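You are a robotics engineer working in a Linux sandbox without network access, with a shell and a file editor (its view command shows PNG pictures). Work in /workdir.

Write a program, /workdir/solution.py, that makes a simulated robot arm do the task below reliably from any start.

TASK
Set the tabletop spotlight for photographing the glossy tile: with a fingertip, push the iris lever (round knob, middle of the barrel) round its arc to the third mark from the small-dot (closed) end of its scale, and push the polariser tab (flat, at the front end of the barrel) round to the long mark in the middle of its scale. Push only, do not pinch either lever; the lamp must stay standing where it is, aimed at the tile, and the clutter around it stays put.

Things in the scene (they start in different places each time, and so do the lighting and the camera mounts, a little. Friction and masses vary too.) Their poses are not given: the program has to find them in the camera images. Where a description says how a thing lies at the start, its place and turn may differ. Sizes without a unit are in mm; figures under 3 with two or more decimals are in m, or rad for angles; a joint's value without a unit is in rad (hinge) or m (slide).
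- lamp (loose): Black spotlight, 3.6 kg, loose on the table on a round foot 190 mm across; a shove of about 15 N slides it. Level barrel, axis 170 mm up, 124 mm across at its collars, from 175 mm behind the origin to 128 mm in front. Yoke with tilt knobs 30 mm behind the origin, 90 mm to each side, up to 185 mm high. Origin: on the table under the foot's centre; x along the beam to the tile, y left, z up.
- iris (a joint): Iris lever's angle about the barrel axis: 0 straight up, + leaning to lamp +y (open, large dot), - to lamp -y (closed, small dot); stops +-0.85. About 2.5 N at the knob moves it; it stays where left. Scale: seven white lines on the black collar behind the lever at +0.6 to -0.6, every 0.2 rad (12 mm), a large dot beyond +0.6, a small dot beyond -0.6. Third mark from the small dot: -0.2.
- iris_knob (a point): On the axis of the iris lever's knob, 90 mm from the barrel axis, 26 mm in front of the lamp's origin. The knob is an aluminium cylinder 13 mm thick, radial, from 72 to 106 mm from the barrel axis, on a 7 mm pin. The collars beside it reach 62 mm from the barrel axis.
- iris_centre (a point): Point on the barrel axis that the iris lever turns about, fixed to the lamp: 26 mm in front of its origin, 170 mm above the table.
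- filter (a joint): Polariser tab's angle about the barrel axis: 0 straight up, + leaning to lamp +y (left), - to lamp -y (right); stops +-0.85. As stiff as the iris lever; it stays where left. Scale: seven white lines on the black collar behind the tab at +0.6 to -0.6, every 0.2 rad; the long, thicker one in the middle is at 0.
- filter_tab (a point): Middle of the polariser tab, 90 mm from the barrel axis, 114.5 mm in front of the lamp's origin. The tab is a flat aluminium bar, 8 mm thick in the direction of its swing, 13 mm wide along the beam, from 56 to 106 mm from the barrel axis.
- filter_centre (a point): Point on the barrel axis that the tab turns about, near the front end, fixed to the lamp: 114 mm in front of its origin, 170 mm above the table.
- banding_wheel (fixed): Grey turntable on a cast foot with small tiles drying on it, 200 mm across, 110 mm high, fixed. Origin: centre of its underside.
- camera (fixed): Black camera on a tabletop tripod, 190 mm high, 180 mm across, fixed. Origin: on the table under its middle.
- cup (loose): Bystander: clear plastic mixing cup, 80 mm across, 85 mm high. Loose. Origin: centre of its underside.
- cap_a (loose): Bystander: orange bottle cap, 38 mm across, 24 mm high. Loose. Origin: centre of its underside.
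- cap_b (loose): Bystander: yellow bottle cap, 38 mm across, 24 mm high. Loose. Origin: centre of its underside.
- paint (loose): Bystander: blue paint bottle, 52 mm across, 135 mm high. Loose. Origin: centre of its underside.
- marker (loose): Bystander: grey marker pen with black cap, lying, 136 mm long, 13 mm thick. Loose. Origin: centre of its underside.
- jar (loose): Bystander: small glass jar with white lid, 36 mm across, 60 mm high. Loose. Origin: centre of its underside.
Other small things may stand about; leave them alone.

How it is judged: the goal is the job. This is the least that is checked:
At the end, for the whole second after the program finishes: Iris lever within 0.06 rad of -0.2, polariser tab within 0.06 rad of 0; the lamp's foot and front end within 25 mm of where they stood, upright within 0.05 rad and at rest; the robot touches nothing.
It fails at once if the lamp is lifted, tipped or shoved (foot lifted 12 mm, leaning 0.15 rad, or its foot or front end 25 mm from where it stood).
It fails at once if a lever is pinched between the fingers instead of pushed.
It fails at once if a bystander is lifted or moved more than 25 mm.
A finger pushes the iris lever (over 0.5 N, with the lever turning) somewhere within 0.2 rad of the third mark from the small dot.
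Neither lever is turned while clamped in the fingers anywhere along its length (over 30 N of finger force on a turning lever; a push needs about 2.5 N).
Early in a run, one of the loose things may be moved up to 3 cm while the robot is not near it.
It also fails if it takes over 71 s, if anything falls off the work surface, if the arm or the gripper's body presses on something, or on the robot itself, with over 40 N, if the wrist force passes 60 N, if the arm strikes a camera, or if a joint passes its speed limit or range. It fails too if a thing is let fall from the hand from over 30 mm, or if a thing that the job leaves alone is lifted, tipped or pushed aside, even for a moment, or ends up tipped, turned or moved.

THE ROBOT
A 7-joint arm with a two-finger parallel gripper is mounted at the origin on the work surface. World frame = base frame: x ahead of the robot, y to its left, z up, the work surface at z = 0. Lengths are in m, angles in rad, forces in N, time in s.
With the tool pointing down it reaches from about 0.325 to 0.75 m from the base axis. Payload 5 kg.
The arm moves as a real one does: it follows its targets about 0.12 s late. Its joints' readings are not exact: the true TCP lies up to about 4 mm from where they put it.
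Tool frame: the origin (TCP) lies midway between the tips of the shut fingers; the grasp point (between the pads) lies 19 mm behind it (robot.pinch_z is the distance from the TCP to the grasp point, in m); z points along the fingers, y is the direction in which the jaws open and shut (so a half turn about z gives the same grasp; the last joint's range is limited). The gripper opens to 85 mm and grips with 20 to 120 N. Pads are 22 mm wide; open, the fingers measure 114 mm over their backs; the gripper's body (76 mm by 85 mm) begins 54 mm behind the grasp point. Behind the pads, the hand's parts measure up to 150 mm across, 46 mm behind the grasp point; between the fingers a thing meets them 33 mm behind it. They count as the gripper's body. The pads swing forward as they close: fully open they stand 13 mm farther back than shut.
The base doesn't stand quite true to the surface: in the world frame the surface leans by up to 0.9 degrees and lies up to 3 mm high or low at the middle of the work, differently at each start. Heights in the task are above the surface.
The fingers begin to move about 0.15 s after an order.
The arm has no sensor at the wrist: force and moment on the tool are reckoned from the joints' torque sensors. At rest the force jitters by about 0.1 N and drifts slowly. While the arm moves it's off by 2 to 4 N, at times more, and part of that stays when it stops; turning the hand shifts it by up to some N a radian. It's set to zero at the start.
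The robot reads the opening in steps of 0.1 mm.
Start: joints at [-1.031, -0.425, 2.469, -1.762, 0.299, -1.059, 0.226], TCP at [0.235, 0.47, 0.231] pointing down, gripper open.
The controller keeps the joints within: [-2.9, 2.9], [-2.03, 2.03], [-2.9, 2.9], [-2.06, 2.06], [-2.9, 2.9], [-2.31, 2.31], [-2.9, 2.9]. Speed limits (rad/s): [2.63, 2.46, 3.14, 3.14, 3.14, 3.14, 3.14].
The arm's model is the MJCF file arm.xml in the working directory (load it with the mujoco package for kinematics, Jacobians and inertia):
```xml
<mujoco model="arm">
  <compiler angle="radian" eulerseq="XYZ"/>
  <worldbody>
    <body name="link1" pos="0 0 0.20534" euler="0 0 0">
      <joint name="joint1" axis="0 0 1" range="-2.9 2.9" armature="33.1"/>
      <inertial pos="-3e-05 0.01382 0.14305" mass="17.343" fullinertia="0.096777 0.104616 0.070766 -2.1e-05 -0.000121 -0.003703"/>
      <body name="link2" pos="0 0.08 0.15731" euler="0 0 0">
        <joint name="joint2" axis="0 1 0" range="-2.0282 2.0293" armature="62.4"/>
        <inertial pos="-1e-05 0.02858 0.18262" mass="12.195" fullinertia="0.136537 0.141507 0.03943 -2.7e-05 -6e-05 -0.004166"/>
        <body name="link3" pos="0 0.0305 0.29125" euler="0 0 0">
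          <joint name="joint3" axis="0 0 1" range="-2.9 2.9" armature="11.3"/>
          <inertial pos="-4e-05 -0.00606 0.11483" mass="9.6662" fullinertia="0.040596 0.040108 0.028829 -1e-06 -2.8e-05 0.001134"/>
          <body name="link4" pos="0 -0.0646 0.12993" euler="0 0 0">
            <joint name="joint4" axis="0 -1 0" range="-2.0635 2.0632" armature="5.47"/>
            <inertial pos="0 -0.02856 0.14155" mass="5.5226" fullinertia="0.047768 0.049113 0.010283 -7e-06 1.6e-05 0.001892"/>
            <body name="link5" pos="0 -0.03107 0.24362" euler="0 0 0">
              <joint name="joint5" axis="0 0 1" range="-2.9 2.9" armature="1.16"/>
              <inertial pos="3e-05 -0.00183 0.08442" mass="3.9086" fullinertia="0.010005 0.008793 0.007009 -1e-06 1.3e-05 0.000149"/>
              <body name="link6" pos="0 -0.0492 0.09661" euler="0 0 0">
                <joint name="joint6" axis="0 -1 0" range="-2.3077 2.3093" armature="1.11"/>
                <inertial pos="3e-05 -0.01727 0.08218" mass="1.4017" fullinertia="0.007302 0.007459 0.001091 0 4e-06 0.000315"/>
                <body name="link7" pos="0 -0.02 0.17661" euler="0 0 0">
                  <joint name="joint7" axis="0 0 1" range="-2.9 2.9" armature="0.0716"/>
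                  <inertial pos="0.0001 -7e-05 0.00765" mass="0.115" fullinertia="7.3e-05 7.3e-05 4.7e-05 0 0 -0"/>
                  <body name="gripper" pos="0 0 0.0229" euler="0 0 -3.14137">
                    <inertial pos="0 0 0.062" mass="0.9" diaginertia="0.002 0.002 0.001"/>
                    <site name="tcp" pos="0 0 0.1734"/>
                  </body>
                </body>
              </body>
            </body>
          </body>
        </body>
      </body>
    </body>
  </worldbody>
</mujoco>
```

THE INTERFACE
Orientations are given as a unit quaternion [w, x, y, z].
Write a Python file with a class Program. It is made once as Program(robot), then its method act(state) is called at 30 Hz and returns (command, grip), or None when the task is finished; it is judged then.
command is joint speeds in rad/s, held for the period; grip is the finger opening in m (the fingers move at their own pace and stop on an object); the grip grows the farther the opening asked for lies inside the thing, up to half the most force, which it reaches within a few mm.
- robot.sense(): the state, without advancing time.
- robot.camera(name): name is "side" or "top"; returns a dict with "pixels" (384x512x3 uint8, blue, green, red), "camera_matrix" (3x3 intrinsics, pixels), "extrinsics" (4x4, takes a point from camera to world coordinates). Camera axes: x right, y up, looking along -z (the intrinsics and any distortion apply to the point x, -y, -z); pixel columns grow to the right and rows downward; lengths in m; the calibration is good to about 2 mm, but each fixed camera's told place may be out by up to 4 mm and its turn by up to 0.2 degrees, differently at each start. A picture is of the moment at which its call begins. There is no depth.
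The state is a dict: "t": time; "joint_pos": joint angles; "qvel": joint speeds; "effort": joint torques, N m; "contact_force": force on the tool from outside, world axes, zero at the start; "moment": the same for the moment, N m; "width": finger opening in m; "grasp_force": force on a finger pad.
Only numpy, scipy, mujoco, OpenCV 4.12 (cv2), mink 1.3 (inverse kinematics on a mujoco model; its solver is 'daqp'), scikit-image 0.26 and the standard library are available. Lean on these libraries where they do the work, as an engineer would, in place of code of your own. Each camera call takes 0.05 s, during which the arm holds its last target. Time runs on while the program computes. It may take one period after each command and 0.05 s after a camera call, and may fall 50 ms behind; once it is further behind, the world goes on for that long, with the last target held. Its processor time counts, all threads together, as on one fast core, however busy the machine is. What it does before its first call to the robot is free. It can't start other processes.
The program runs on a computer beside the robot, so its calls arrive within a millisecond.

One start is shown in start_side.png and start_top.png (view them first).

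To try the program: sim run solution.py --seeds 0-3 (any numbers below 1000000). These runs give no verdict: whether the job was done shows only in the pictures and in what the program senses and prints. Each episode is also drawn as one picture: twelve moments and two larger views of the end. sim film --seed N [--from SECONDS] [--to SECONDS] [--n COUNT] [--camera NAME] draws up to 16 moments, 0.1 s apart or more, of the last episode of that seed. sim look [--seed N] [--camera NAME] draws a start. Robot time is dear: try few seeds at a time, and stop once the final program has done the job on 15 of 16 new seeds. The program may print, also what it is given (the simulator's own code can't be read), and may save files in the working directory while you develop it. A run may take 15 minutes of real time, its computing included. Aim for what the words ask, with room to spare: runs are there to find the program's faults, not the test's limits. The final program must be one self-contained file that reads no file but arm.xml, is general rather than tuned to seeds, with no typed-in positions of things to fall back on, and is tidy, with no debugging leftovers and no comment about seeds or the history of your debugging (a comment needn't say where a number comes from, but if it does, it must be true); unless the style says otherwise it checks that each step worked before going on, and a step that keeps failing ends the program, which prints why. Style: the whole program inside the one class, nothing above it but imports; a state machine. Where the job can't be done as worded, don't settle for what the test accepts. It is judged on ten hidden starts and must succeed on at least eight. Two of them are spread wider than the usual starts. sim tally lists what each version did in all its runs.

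View /workdir/start_side.png

View /workdir/start_top.png

```bash
cd /workdir; ls -la; sim --help; sim run --help; sim look --help; nproc
```

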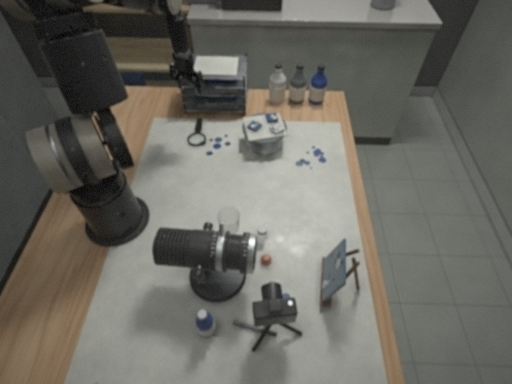

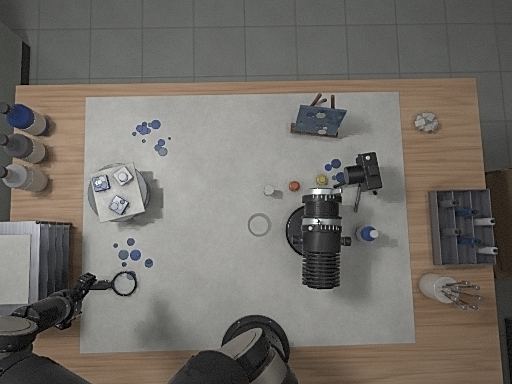

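```text
total 540
drwxr-xr-x  3 agent agent   4096 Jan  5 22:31 .
drwxr-xr-x 23 root  root    4096 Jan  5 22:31 ..
-rw-r--r--  1 agent agent   2433 Jan  1  1970 arm.xml
drwxr-xr-x  2 agent agent   4096 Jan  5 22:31 pics
-rw-r--r--  1 agent agent 242829 Jan  1  1970 start_side.png
-rw-r--r--  1 agent agent 287071 Jan  1  1970 start_top.png
usage: sim [-h] {run,look,film,tally} ...

positional arguments:
  {run,look,film,tally}

options:
  -h, --help            show this help message and exit
usage: sim run [-h] [--seeds SEEDS] [--film] program

positional arguments:
  program

options:
  -h, --help     show this help message and exit
  --seeds SEEDS
  --film
usage: sim look [-h] [--seed SEED] [--camera CAMERA]

options:
  -h, --help       show this help message and exit
  --seed SEED
  --camera CAMERA
4
```

```bash
cd /workdir; python3 -c "
import cv2,numpy as np
a=cv2.imread('start_top.png')[175:300,270:370];b=cv2.imread('start_side.png')[195:320,145:275]
cv2.imwrite('z.png',np.hstack([cv2.resize(x,None,fx=7,fy=7,interpolation=cv2.INTER_CUBIC) for x in (a,b)]))"; sim look --seed 1; ls pics; sim tally; cat arm.xml | head -5
```

View /workdir/z.png

```text
picture: /workdir/pics/look_1.png
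look_1.png
no runs yet
<mujoco model="arm">
  <compiler angle="radian" eulerseq="XYZ"/>
  <worldbody>
    <body name="link1" pos="0 0 0.20534" euler="0 0 0">
      <joint name="joint1" axis="0 0 1" range="-2.9 2.9" armature="33.1"/>
```

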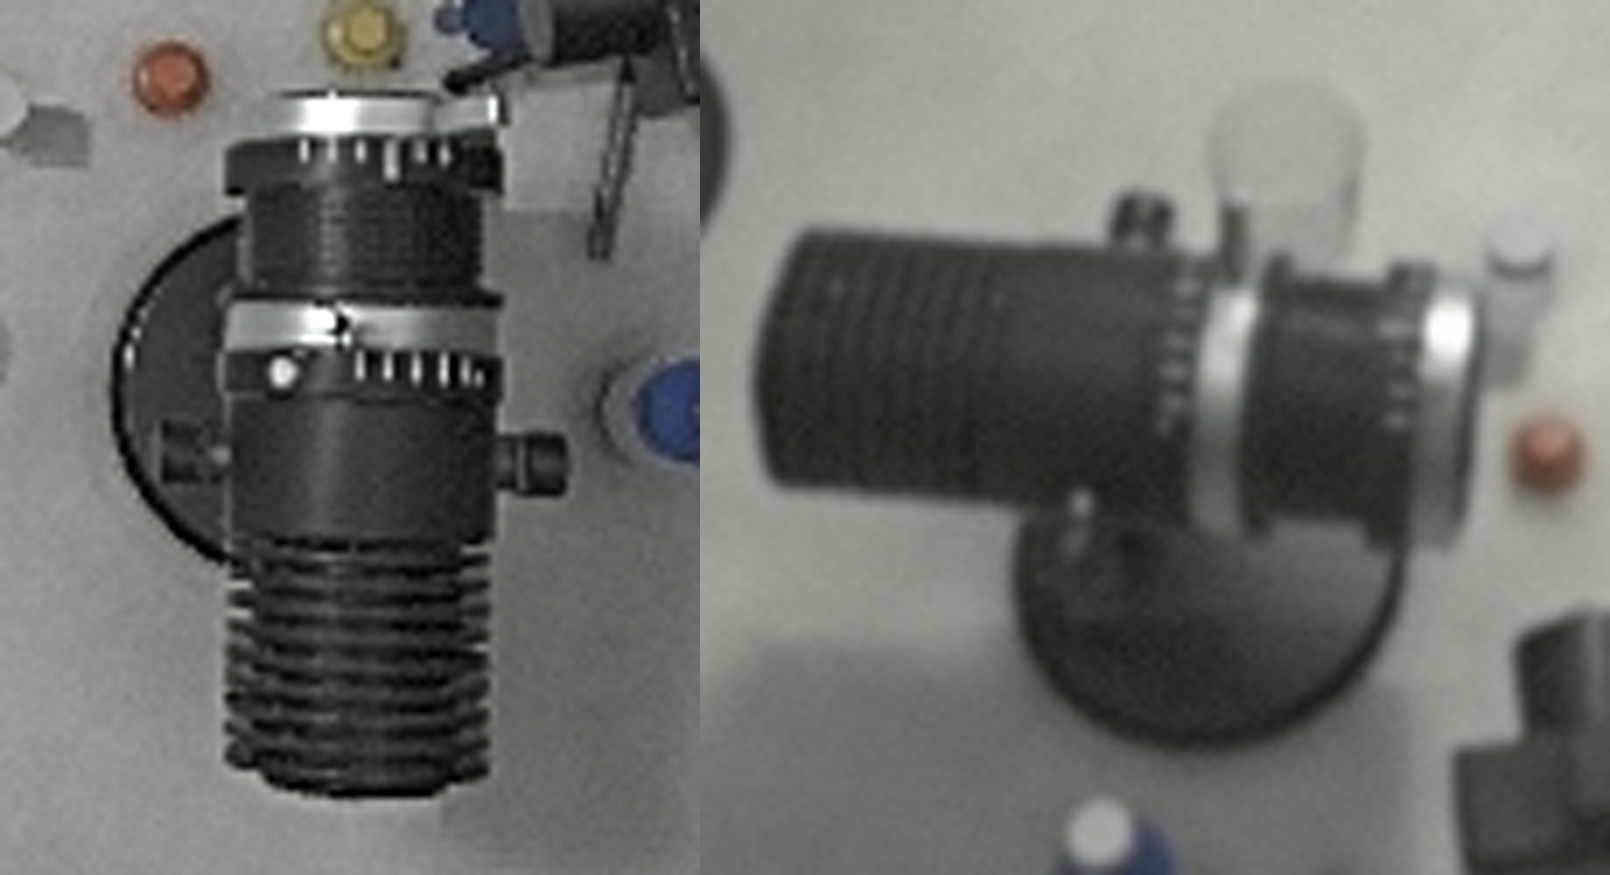

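```bash
cd /workdir; for s in 2 3 4 5 6 7 8; do sim look --seed $s; done; python3 -c "
import cv2,numpy as np
I=[cv2.imread(f'pics/look_{s}.png') for s in range(1,9)];print(I[0].shape)
cv2.imwrite('z.png',np.vstack([np.hstack(I[i:i+2]) for i in range(0,8,2)]))"
```

View /workdir/z.png

```text
picture: /workdir/pics/look_2.png
picture: /workdir/pics/look_3.png
picture: /workdir/pics/look_4.png
picture: /workdir/pics/look_5.png
picture: /workdir/pics/look_6.png
picture: /workdir/pics/look_7.png
picture: /workdir/pics/look_8.png
(384, 512, 3)
```

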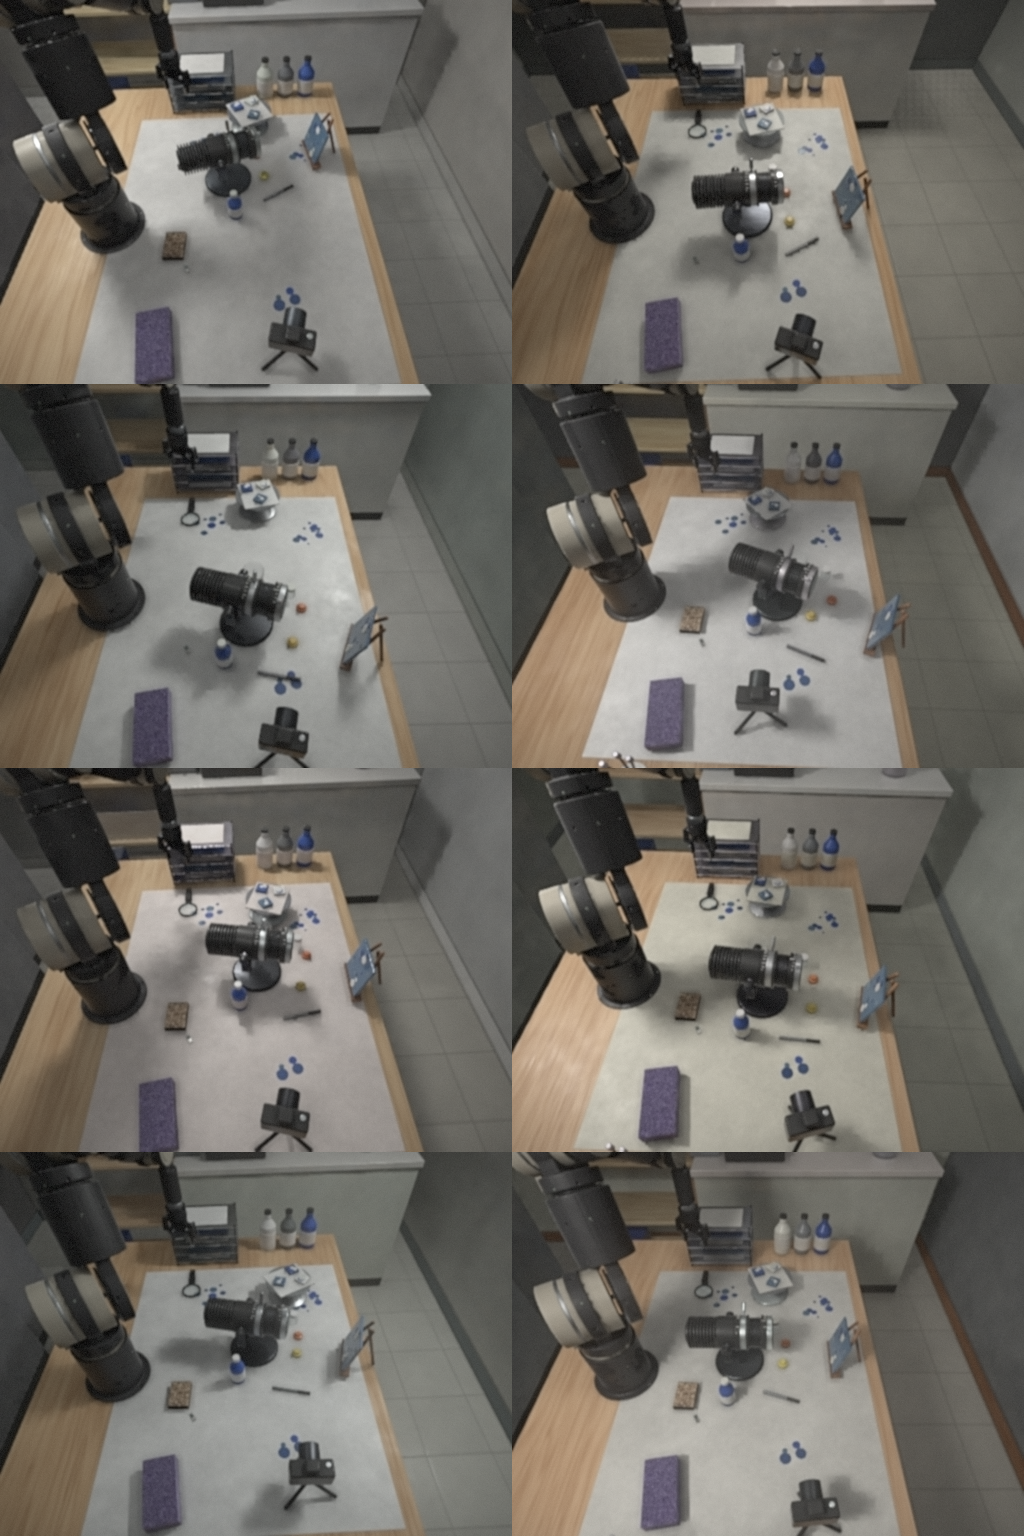

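```bash
cd /workdir; mkdir -p data; cat > grab.py <<'E'
import numpy as np, pickle, hashlib
class Program:
    def __init__(s, robot):
        s.r=robot
    def act(s, st):
        d={n:[s.r.camera(n) for _ in range(6)] for n in ('top','side')}
        h=hashlib.md5(d['top'][0]['extrinsics'].tobytes()).hexdigest()[:6]
        pickle.dump(d,open(f'data/g_{h}.pkl','wb'))
        print('H',h,list(d['top'][0].keys()))
        return None
E
sim run grab.py --seeds 0-15; ls data
```

```text
seed 0: ran (1.9 s)
  peaks (forces smoothed over 0.04 s; joint_speed as a share of its limit): {'wrist_N': 0.03, 'joint_speed': 0.0}
  printed:
    H cd52f1 ['pixels', 'camera_matrix', 'extrinsics']
seed 1: ran (1.9 s)
  peaks (forces smoothed over 0.04 s; joint_speed as a share of its limit): {'wrist_N': 0.03, 'joint_speed': 0.0}
  printed:
    H 3dc2c8 ['pixels', 'camera_matrix', 'extrinsics']
seed 2: ran (1.9 s)
  peaks (forces smoothed over 0.04 s; joint_speed as a share of its limit): {'wrist_N': 0.04, 'joint_speed': 0.0}
  printed:
    H 7d5148 ['pixels', 'camera_matrix', 'extrinsics']
seed 3: ran (1.9 s)
  peaks (forces smoothed over 0.04 s; joint_speed as a share of its limit): {'wrist_N': 0.03, 'joint_speed': 0.0}
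  printed:
    H fd5596 ['pixels', 'camera_matrix', 'extrinsics']
seed 4: ran (1.9 s)
  peaks (forces smoothed over 0.04 s; joint_speed as a share of its limit): {'wrist_N': 0.04, 'joint_speed': 0.0}
  printed:
    H 84b9bd ['pixels', 'camera_matrix', 'extrinsics']
seed 5: ran (1.9 s)
  peaks (forces smoothed over 0.04 s; joint_speed as a share of its limit): {'wrist_N': 0.04, 'joint_speed': 0.0}
  printed:
    H 0800ca ['pixels', 'camera_matrix', 'extrinsics']
seed 6: ran (1.9 s)
  peaks (forces smoothed over 0.04 s; joint_speed as a share of its limit): {'wrist_N': 0.05, 'joint_speed': 0.0}
  printed:
    H 760831 ['pixels', 'camera_matrix', 'extrinsics']
seed 7: ran (1.9 s)
  peaks (forces smoothed over 0.04 s; joint_speed as a share of its limit): {'wrist_N': 0.04, 'joint_speed': 0.0}
  printed:
    H 9feefe ['pixels', 'camera_matrix', 'extrinsics']
seed 8: ran (1.9 s)
  peaks (forces smoothed over 0.04 s; joint_speed as a share of its limit): {'wrist_N': 0.04, 'joint_speed': 0.0}
  printed:
    H 5aff3a ['pixels', 'camera_matrix', 'extrinsics']
seed 9: ran (1.9 s)
  peaks (forces smoothed over 0.04 s; joint_speed as a share of its limit): {'wrist_N': 0.02, 'joint_speed': 0.0}
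  printed:
    H 37f551 ['pixels', 'camera_matrix', 'extrinsics']
seed 10: ran (1.9 s)
  peaks (forces smoothed over 0.04 s; joint_speed as a share of its limit): {'wrist_N': 0.03, 'joint_speed': 0.0}
  printed:
    H 75aa6f ['pixels', 'camera_matrix', 'extrinsics']
seed 11: ran (1.9 s)
  peaks (forces smoothed over 0.04 s; joint_speed as a share of its limit): {'wrist_N': 0.05, 'joint_speed': 0.0}
  printed:
    H 522f6d ['pixels', 'camera_matrix', 'extrinsics']
seed 12: ran (1.9 s)
  peaks (forces smoothed over 0.04 s; joint_speed as a share of its limit): {'wrist_N': 0.02, 'joint_speed': 0.0}
  printed:
    H d5c929 ['pixels', 'camera_matrix', 'extrinsics']
seed 13: ran (1.9 s)
  peaks (forces smoothed over 0.04 s; joint_speed as a share of its limit): {'wrist_N': 0.05, 'joint_speed': 0.0}
  printed:
    H 1519da ['pixels', 'camera_matrix', 'extrinsics']
seed 14: ran (1.9 s)
  peaks (forces smoothed over 0.04 s; joint_speed as a share of its limit): {'wrist_N': 0.04, 'joint_speed': 0.0}
  printed:
    H 47d474 ['pixels', 'camera_matrix', 'extrinsics']
seed 15: ran (1.9 s)
  peaks (forces smoothed over 0.04 s; joint_speed as a share of its limit): {'wrist_N': 0.06, 'joint_speed': 0.0}
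  printed:
    H 285daf ['pixels', 'camera_matrix', 'extrinsics']
16 run
g_0800ca.pkl
g_1519da.pkl
g_285daf.pkl
g_37f551.pkl
g_3dc2c8.pkl
g_47d474.pkl
g_522f6d.pkl
g_5aff3a.pkl
g_75aa6f.pkl
g_760831.pkl
g_7d5148.pkl
g_84b9bd.pkl
g_9feefe.pkl
g_cd52f1.pkl
g_d5c929.pkl
g_fd5596.pkl
```

```bash
cd /workdir; i=0; for h in cd52f1 3dc2c8 7d5148 fd5596 84b9bd 0800ca 760831 9feefe 5aff3a 37f551 75aa6f 522f6d d5c929 1519da 47d474 285daf; do mv data/g_$h.pkl data/s$i.pkl; i=$((i+1)); done
python3 -c "
import cv2,numpy as np,pickle
np.set_printoptions(precision=3,suppress=True)
D=[pickle.load(open(f'data/s{s}.pkl','rb')) for s in range(16)]
for d in D[:3]:
  for n in d: print(n,d[n][0]['camera_matrix'],d[n][0]['extrinsics'],np.std([f['pixels'] for f in d[n]],axis=0).mean(),sep='\n')
I=[np.mean([f['pixels'] for f in d['top']],axis=0)[60:,30:470] for d in D]
cv2.imwrite('z.png',np.vstack([np.hstack(I[i:i+4]) for i in range(0,16,4)]))"
```

View /workdir/z.png

```text
top
[[370.17    0.    255.396]
 [  0.    370.17  194.658]
 [  0.      0.      1.   ]]
[[-0.006  0.991 -0.135  0.384]
 [-1.    -0.007 -0.005 -0.024]
 [-0.006  0.135  0.991  1.298]
 [ 0.     0.     0.     1.   ]]
2.0140615770471735
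side
[[344.335   0.    257.627]
 [  0.    344.335 191.951]
 [  0.      0.      1.   ]]
[[ 1.     0.007 -0.013  0.527]
 [-0.013  0.773 -0.634 -0.737]
 [ 0.005  0.634  0.773  1.046]
 [ 0.     0.     0.     1.   ]]
1.4425311822639684
top
[[370.17    0.    255.396]
 [  0.    370.17  194.658]
 [  0.      0.      1.   ]]
[[-0.02   0.991 -0.132  0.385]
 [-1.    -0.02   0.001 -0.003]
 [-0.001  0.132  0.991  1.32 ]
 [ 0.     0.     0.     1.   ]]
1.9837899099417018
side
[[344.335   0.    257.627]
 [  0.    344.335 191.951]
 [  0.      0.      1.   ]]
[[ 0.999  0.05  -0.001  0.539]
 [-0.04   0.784 -0.619 -0.713]
 [-0.03   0.619  0.785  1.064]
 [ 0.     0.     0.     1.   ]]
1.4315321400178596
top
[[370.17    0.    255.396]
 [  0.    370.17  194.658]
 [  0.      0.      1.   ]]
[[ 0.015  0.99  -0.141  0.375]
 [-1.     0.017  0.015  0.   ]
 [ 0.017  0.141  0.99   1.32 ]
 [ 0.     0.     0.     1.   ]]
2.2112500803682567
side
[[344.335   0.    257.627]
 [  0.    344.335 191.951]
 [  0.      0.      1.   ]]
[[ 0.999  0.018 -0.028  0.519]
 [-0.031  0.794 -0.607 -0.722]
 [ 0.011  0.607  0.794  1.077]
 [ 0.     0.     0.     1.   ]]
1.491183279446725
[ WARN:0@0.271] global loadsave.cpp:1063 imwrite_ Unsupported depth image for selected encoder is fallbacked to CV_8U.
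```

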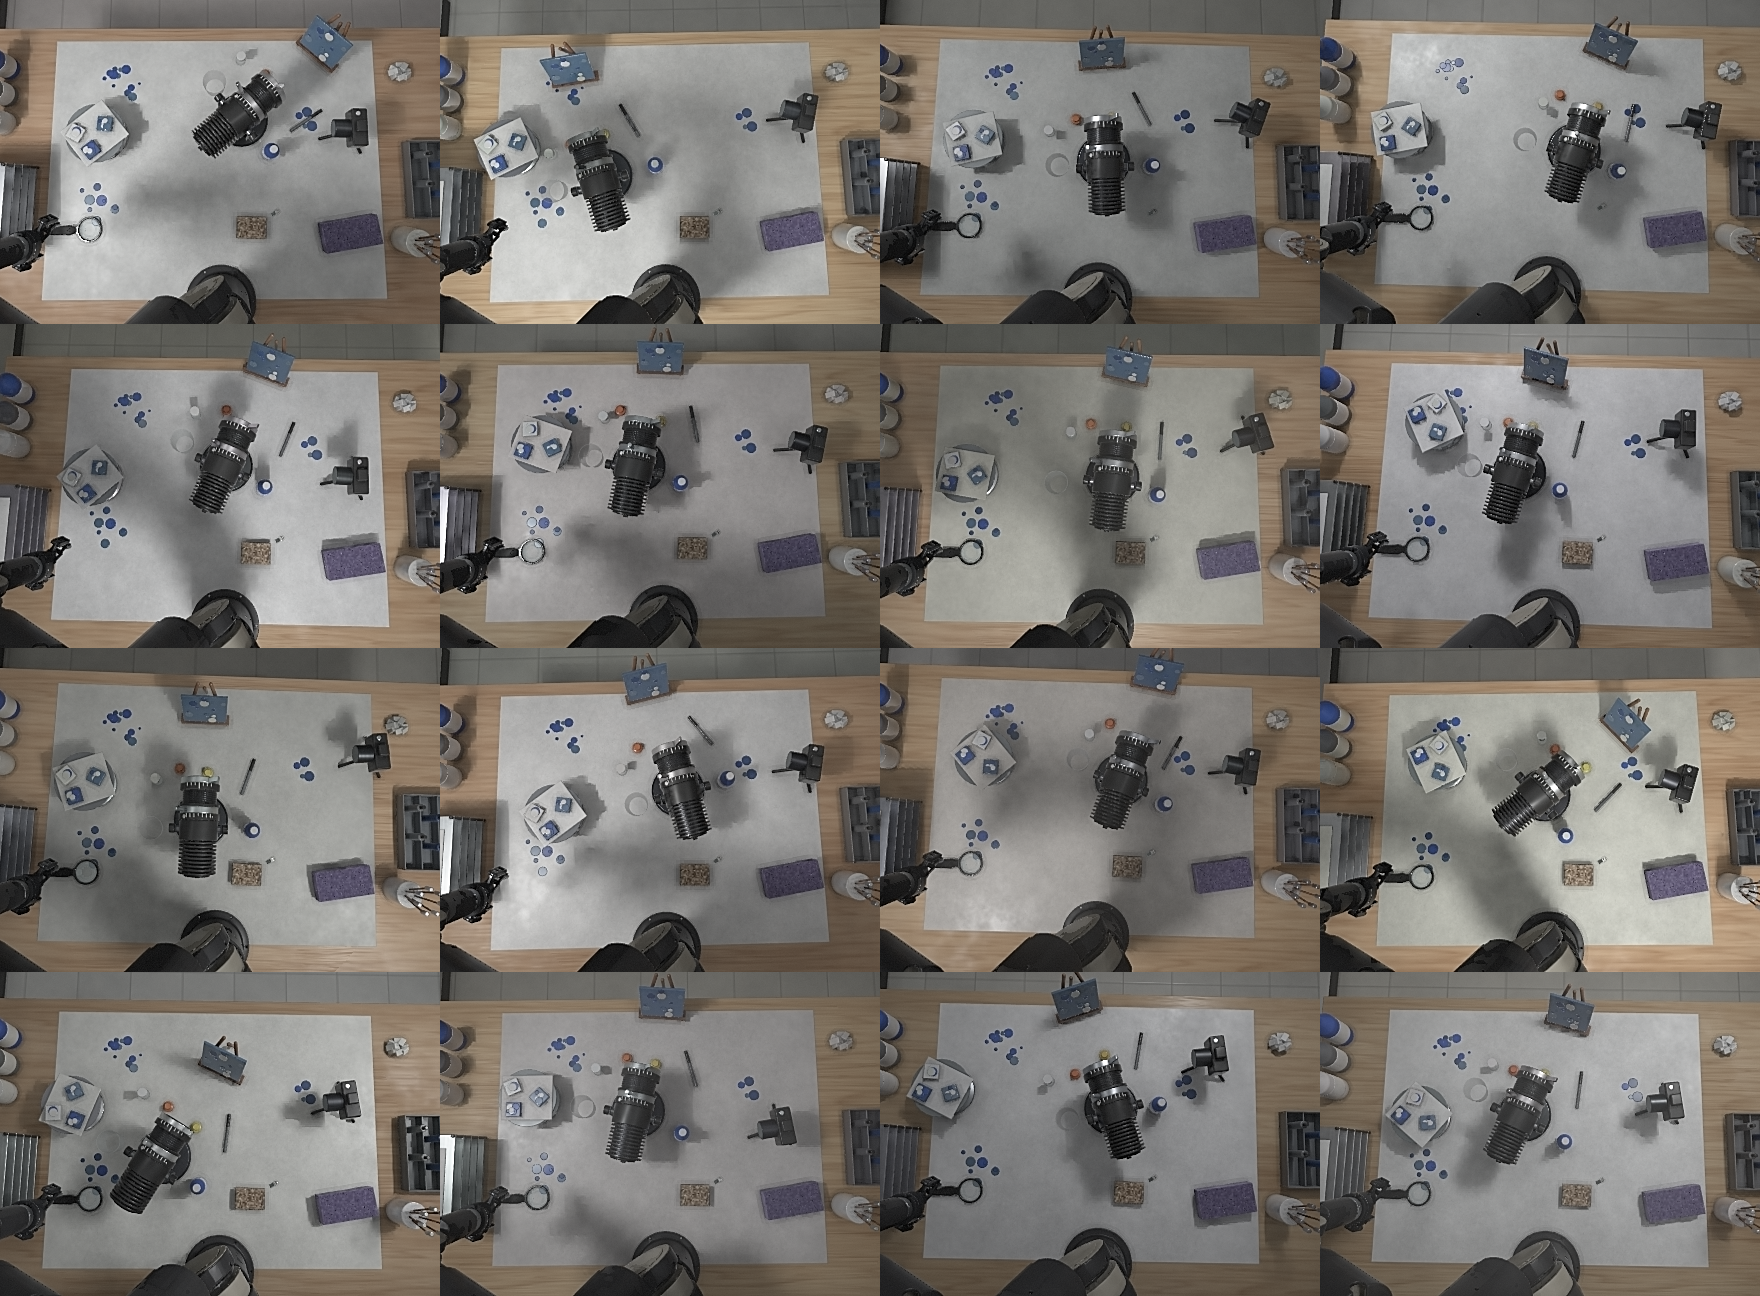

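```bash
cd /workdir; cat > v.py <<'E'
import cv2,numpy as np,pickle,time
from scipy import ndimage,optimize
def load(s):
    d=pickle.load(open(f'data/s{s}.pkl','rb'));o={}
    for n in d:
        f=d[n][0];im=np.mean([x['pixels'] for x in d[n][:3]],axis=0).astype('f4')
        o[n]=(im.mean(2),f['camera_matrix']@np.diag([1,-1,-1])@np.linalg.inv(f['extrinsics'])[:3])
    return o
def sample(v,p,order=1):
    h=p@v[1][:,:3].T+v[1][:,3]
    return ndimage.map_coordinates(v[0],[h[...,1]/h[...,2],h[...,0]/h[...,2]],order=order,mode='nearest')
def W(pose,p):
    c,s=np.cos(pose[3]),np.sin(pose[3])
    return p@np.array([[c,s,0],[-s,c,0],[0,0,1]])+pose[:3]
def coarse(v):
    c=.005
    X,Y=np.meshgrid(np.arange(0.0,1.05,c),np.arange(-.7,.7,c),indexing='ij')
    m=np.log(sample(v,np.stack([X,Y,X*0+.2],-1))+10)
    g=np.arange(-42,43)*c;U,V=np.meshgrid(g,g,indexing='ij');R=[]
    for yaw in np.arange(-np.pi,np.pi,np.pi/36):
        x=U*np.cos(yaw)+V*np.sin(yaw);y=-U*np.sin(yaw)+V*np.cos(yaw)
        body=(x>-.175)&(x<.128)&(abs(y)<.06)
        ring=(abs(x-.026)<.01)|(x>.106)
        dark=body&~ring
        light=(x>-.195)&(x<.14)&(abs(y)<.085)&~dark&(body|(abs(x)>.07))
        t=(light/light.sum()-dark/dark.sum()).astype('f4')
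        r=cv2.matchTemplate(m,t,cv2.TM_CCORR);_,sc,_,(j,i)=cv2.minMaxLoc(r)
        R.append((sc,X[i+42,j+42],Y[i+42,j+42],.17,yaw))
    R=np.array(R);b=R[R[:,0].argmax()]
    return b[1:],b[0],R[np.cos(R[:,4]-b[4])<0,0].max()
if __name__=='__main__':
    T=[];P=[]
    for s in range(16):
        v=load(s);t=time.time();p,a,b=coarse(v['top']);print(s,p.round(3),a,b,time.time()-t);P.append(p)
        X,Y=np.meshgrid(np.arange(.16,-.2,-.0008),np.arange(.1,-.1,-.0008),indexing='ij')
        T.append(sample(v['top'],W(p,np.stack([X,Y,X*0+.05],-1)),3))
    np.save('data/coarse.npy',P)
    cv2.imwrite('z.png',np.vstack([np.hstack(T[:8]),np.hstack(T[8:])]).clip(0,255).astype('u1'))
E
python3 v.py
```

View /workdir/z.png

```text
0 [ 0.61  -0.08   0.17  -0.873] 0.8553131818771362 0.6664416790008545 0.05031251907348633
1 [0.43  0.2   0.17  0.262] 0.8419752717018127 0.7390285134315491 0.045805931091308594
2 [ 0.47  -0.015  0.17   0.087] 0.7556234002113342 0.5975247025489807 0.045729637145996094
3 [ 0.485 -0.09   0.17  -0.349] 0.8454248905181885 0.6842174530029297 0.04626345634460449
4 [ 0.545  0.     0.17  -0.436] 0.7354414463043213 0.5323368310928345 0.04735207557678223
5 [ 0.53   0.07   0.17  -0.175] 0.7534711956977844 0.6173715591430664 0.04737997055053711
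6 [ 0.505 -0.04   0.17  -0.175] 0.5176258087158203 0.38874155282974243 0.04571890830993652
7 [ 0.505  0.09   0.17  -0.262] 0.8577352166175842 0.6648575067520142 0.045290470123291016
8 [ 0.425  0.06   0.17  -0.   ] 0.8478187918663025 0.6083621382713318 0.05207395553588867
9 [ 0.545 -0.05   0.17   0.262] 0.7376258969306946 0.5749784708023071 0.0482022762298584
10 [ 0.55  -0.08   0.17  -0.349] 0.6656526327133179 0.5618323087692261 0.049285888671875
11 [ 0.515  0.01   0.17  -0.873] 0.6956324577331543 0.49475786089897156 0.046979427337646484
12 [ 0.38   0.195  0.17  -0.524] 0.8359063267707825 0.6135985851287842 0.0477602481842041
13 [ 0.54   0.085  0.17  -0.175] 0.5773804187774658 0.492931604385376 0.04655814170837402
14 [ 0.53  -0.025  0.17   0.262] 0.8567790985107422 0.6773654222488403 0.048787832260131836
15 [ 0.515  0.075  0.17  -0.436] 0.6033267974853516 0.4528016448020935 0.046964168548583984
```

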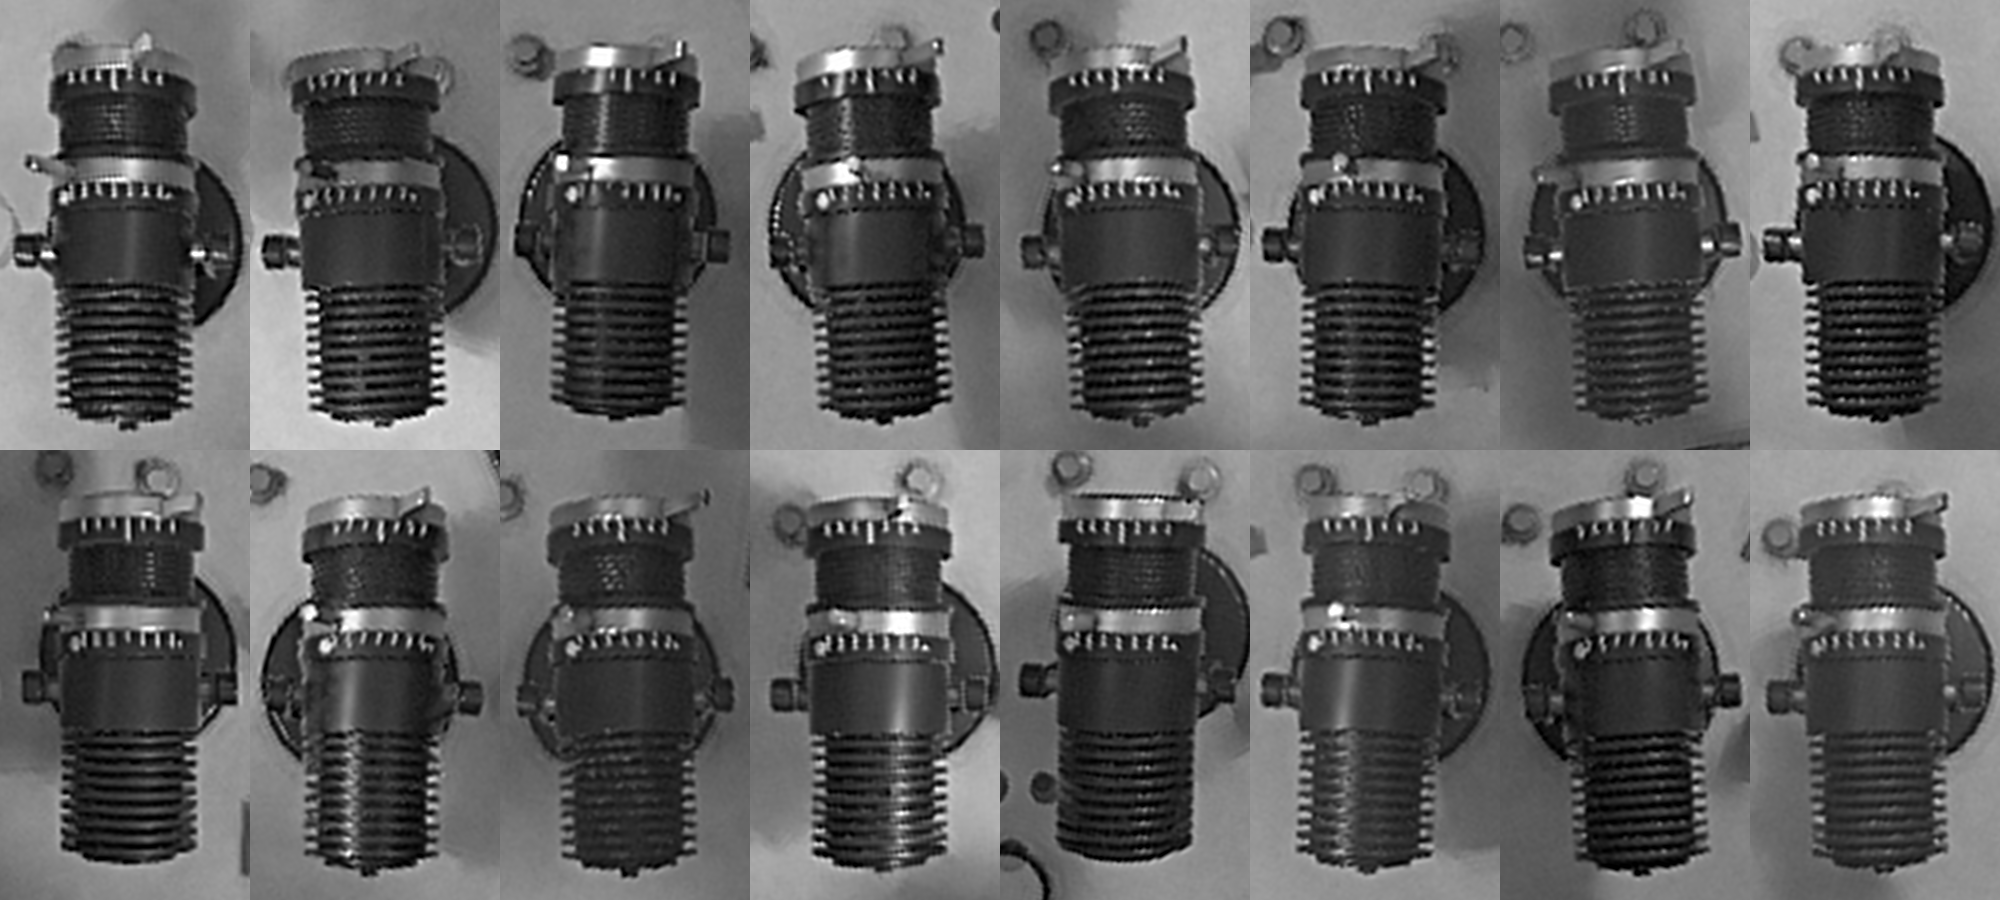

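```bash
cd /workdir; cat > v2.py <<'E'
from v import *
def model():
    X,A=np.meshgrid(np.arange(-.02,.119,.001),np.arange(-.9,.901,.02),indexing='ij')
    S=A*.062
    ring=((abs(X-.026)<.0085)|(X>.1075))*1.
    m=(abs(A-np.round(A/.2)*.2)<.011)&(abs(A)<.7)
    mk=(m&((abs(X-.010)<.0055)|(abs(X-.102)<.0045)))*1.5+((abs(A)<.011)&(abs(X-.098)<.0085))*1.5
    mk+=(np.hypot(X-.008,S-.76*.062)<.005)+(np.hypot(X-.008,S+.76*.062)<.002)*1.
    t=ndimage.gaussian_filter(ring+mk,1.3)
    return np.stack([X,.062*np.sin(A),.062*np.cos(A)],-1),t
PT,TX=model()
def ncc(a,b):
    a=a-a.mean();b=b-b.mean();return (a*b).sum()/np.sqrt((a*a).sum()*(b*b).sum())
def hp(a): return a-ndimage.uniform_filter1d(a,10,axis=1)
rows=abs(hp(TX)).max(1)>.1
def scores(v,p):
    s=np.log(sample(v,W(p,PT))+30)
    return ncc(s,TX),ncc(hp(s[rows]),hp(TX[rows]))
def outline(v,p):
    eye=-np.linalg.solve(v[1][:,:3],v[1][:,3])-p[:3]
    ey=-np.sin(p[3])*eye[0]+np.cos(p[3])*eye[1]
    a0=np.arctan2(ey,eye[2]);da=np.arccos(.06/np.hypot(ey,eye[2]))
    x=np.r_[np.arange(-.165,-.05,.003),np.arange(.09,.106,.002)];r=np.where(x>0,.062,.06);t=0
    for a in (a0-da,a0+da):
        for d in (.0015,.003,-.0015,-.003):
            t+=np.sign(d)*np.log(sample(v,W(p,np.c_[x,(r+d)*np.sin(a),(r+d)*np.cos(a)]))+30).mean()
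    return t/4
def refine(v,p):
    f=lambda d:p+[d[0]*.001,d[1]*.001,0,d[2]*.01]
    def go(c,x0,st): return optimize.minimize(c,x0,method='Nelder-Mead',options=dict(initial_simplex=x0+np.vstack([np.zeros(3),st*np.eye(3)]),xatol=.05,fatol=1e-3)).x
    d=go(lambda d:-scores(v,f(d))[0]-outline(v,f(d)),np.zeros(3),4)
    d=go(lambda d:-sum(scores(v,f(d)))-outline(v,f(d)),d,1)
    return f(d),d
if __name__=='__main__':
    C=np.load('data/coarse.npy');U=[];Sil=[];US=[];PP=[]
    for s in range(16):
        v=load(s);t=time.time();p,d=refine(v['top'],C[s]);t=time.time()-t;PP.append(p)
        eye=-np.linalg.solve(v['top'][1][:,:3],v['top'][1][:,3])-p[:3];eye/=eye[2]
        g=lambda e:p+np.r_[eye*e[1],0]*.001+np.array([np.cos(p[3]),np.sin(p[3]),0,0])*e[0]*.001
        r=optimize.minimize(lambda e:-ncc(np.log(sample(v['side'],W(g(e),PT[:,:55]))+30),TX[:,:55])-outline(v['side'],g(e)),[0,0],method='Nelder-Mead',options=dict(initial_simplex=[[0,0],[3,0],[0,3]]))
        print(s,p.round(4),d.round(1),np.round(scores(v['top'],p),2),round(outline(v['top'],p),2),round(t,2),'side',r.x.round(1),r.fun.round(2))
        X,A=np.meshgrid(np.arange(.14,-.02,-.0002),np.arange(1.2,-1.2,-.004),indexing='ij')
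        U.append(sample(v['top'],W(p,np.stack([X,.062*np.sin(A),.062*np.cos(A)],-1)),3))
        US.append(sample(v['side'],W(g(r.x),np.stack([X,.062*np.sin(A),.062*np.cos(A)],-1)),3))
        Sil.append(sample(v['top'],W(p,np.stack([X,A/16,A*0],-1)),3))
    np.save('data/fine.npy',PP)
    cv2.imwrite('z.png',(1.4*np.hstack([np.mean(U,0),np.mean(Sil,0),np.mean(US,0)])).clip(0,255).astype('u1'))
E
python3 v2.py
```

View /workdir/z.png

```text
0 [ 0.6121 -0.0727  0.17   -0.8545] [2.1 7.3 1.8] [0.75 0.76] 0.17 0.1 side [ -8.7 -12.3] -0.88
1 [0.4243 0.1979 0.17   0.3136] [-5.7 -2.1  5.2] [0.69 0.48] 0.25 0.12 side [ 0.  -5.9] -0.91
2 [ 0.4668 -0.0156  0.17    0.0735] [-3.2 -0.6 -1.4] [0.64 0.73] 0.16 0.11 side [-0.3  2. ] -0.75
3 [ 0.4806 -0.0887  0.17   -0.2986] [-4.4  1.3  5. ] [0.68 0.79] 0.1 0.1 side [4.9 6. ] -0.92
4 [ 0.5416  0.0027  0.17   -0.3723] [-3.4  2.7  6.4] [0.77 0.81] 0.1 0.12 side [-0.2 -3.8] -0.92
5 [ 0.5245  0.0646  0.17   -0.0616] [-5.5 -5.4 11.3] [0.65 0.62] 0.07 0.14 side [ 0.8 18. ] -0.87
6 [ 0.4991 -0.0425  0.17   -0.1123] [-5.9 -2.5  6.2] [0.76 0.82] 0.05 0.11 side [ 2.8 -2. ] -0.92
7 [ 0.5021  0.0872  0.17   -0.2336] [-2.9 -2.8  2.8] [0.71 0.52] 0.22 0.17 side [ 3.6 11. ] -0.91
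8 [ 0.4236  0.0591  0.17   -0.0165] [-1.4 -0.9 -1.6] [0.81 0.8 ] 0.16 0.12 side [-1.3 -7.8] -1.0
9 [ 0.539  -0.0405  0.17    0.2369] [-6.   9.5 -2.5] [0.58 0.48] 0.27 0.12 side [ -6.7 -10.9] -0.86
10 [ 0.5465 -0.0776  0.17   -0.3231] [-3.5  2.4  2.6] [0.76 0.83] 0.08 0.1 side [-0.6  7.2] -0.91
11 [ 0.5141  0.0156  0.17   -0.8743] [-0.9  5.6 -0.2] [0.7  0.81] 0.09 0.1 side [ 2.6 -6.7] -0.88
12 [ 0.3788  0.1988  0.17   -0.5355] [-1.2  3.8 -1.2] [0.81 0.74] 0.19 0.1 side [ -8.8 -13.8] -0.87
13 [ 0.5362  0.0803  0.17   -0.0858] [-3.8 -4.7  8.9] [0.59 0.66] 0.03 0.11 side [-3.2 19.5] -0.7
14 [ 0.5242 -0.0194  0.17    0.1993] [-5.8  5.6 -6.2] [0.64 0.6 ] 0.11 0.14 side [  4.4 -18.5] -0.83
15 [ 0.5141  0.0815  0.17   -0.404 ] [-0.9  6.5  3.2] [0.75 0.85] 0.09 0.11 side [ -1.8 -12.6] -0.91
```

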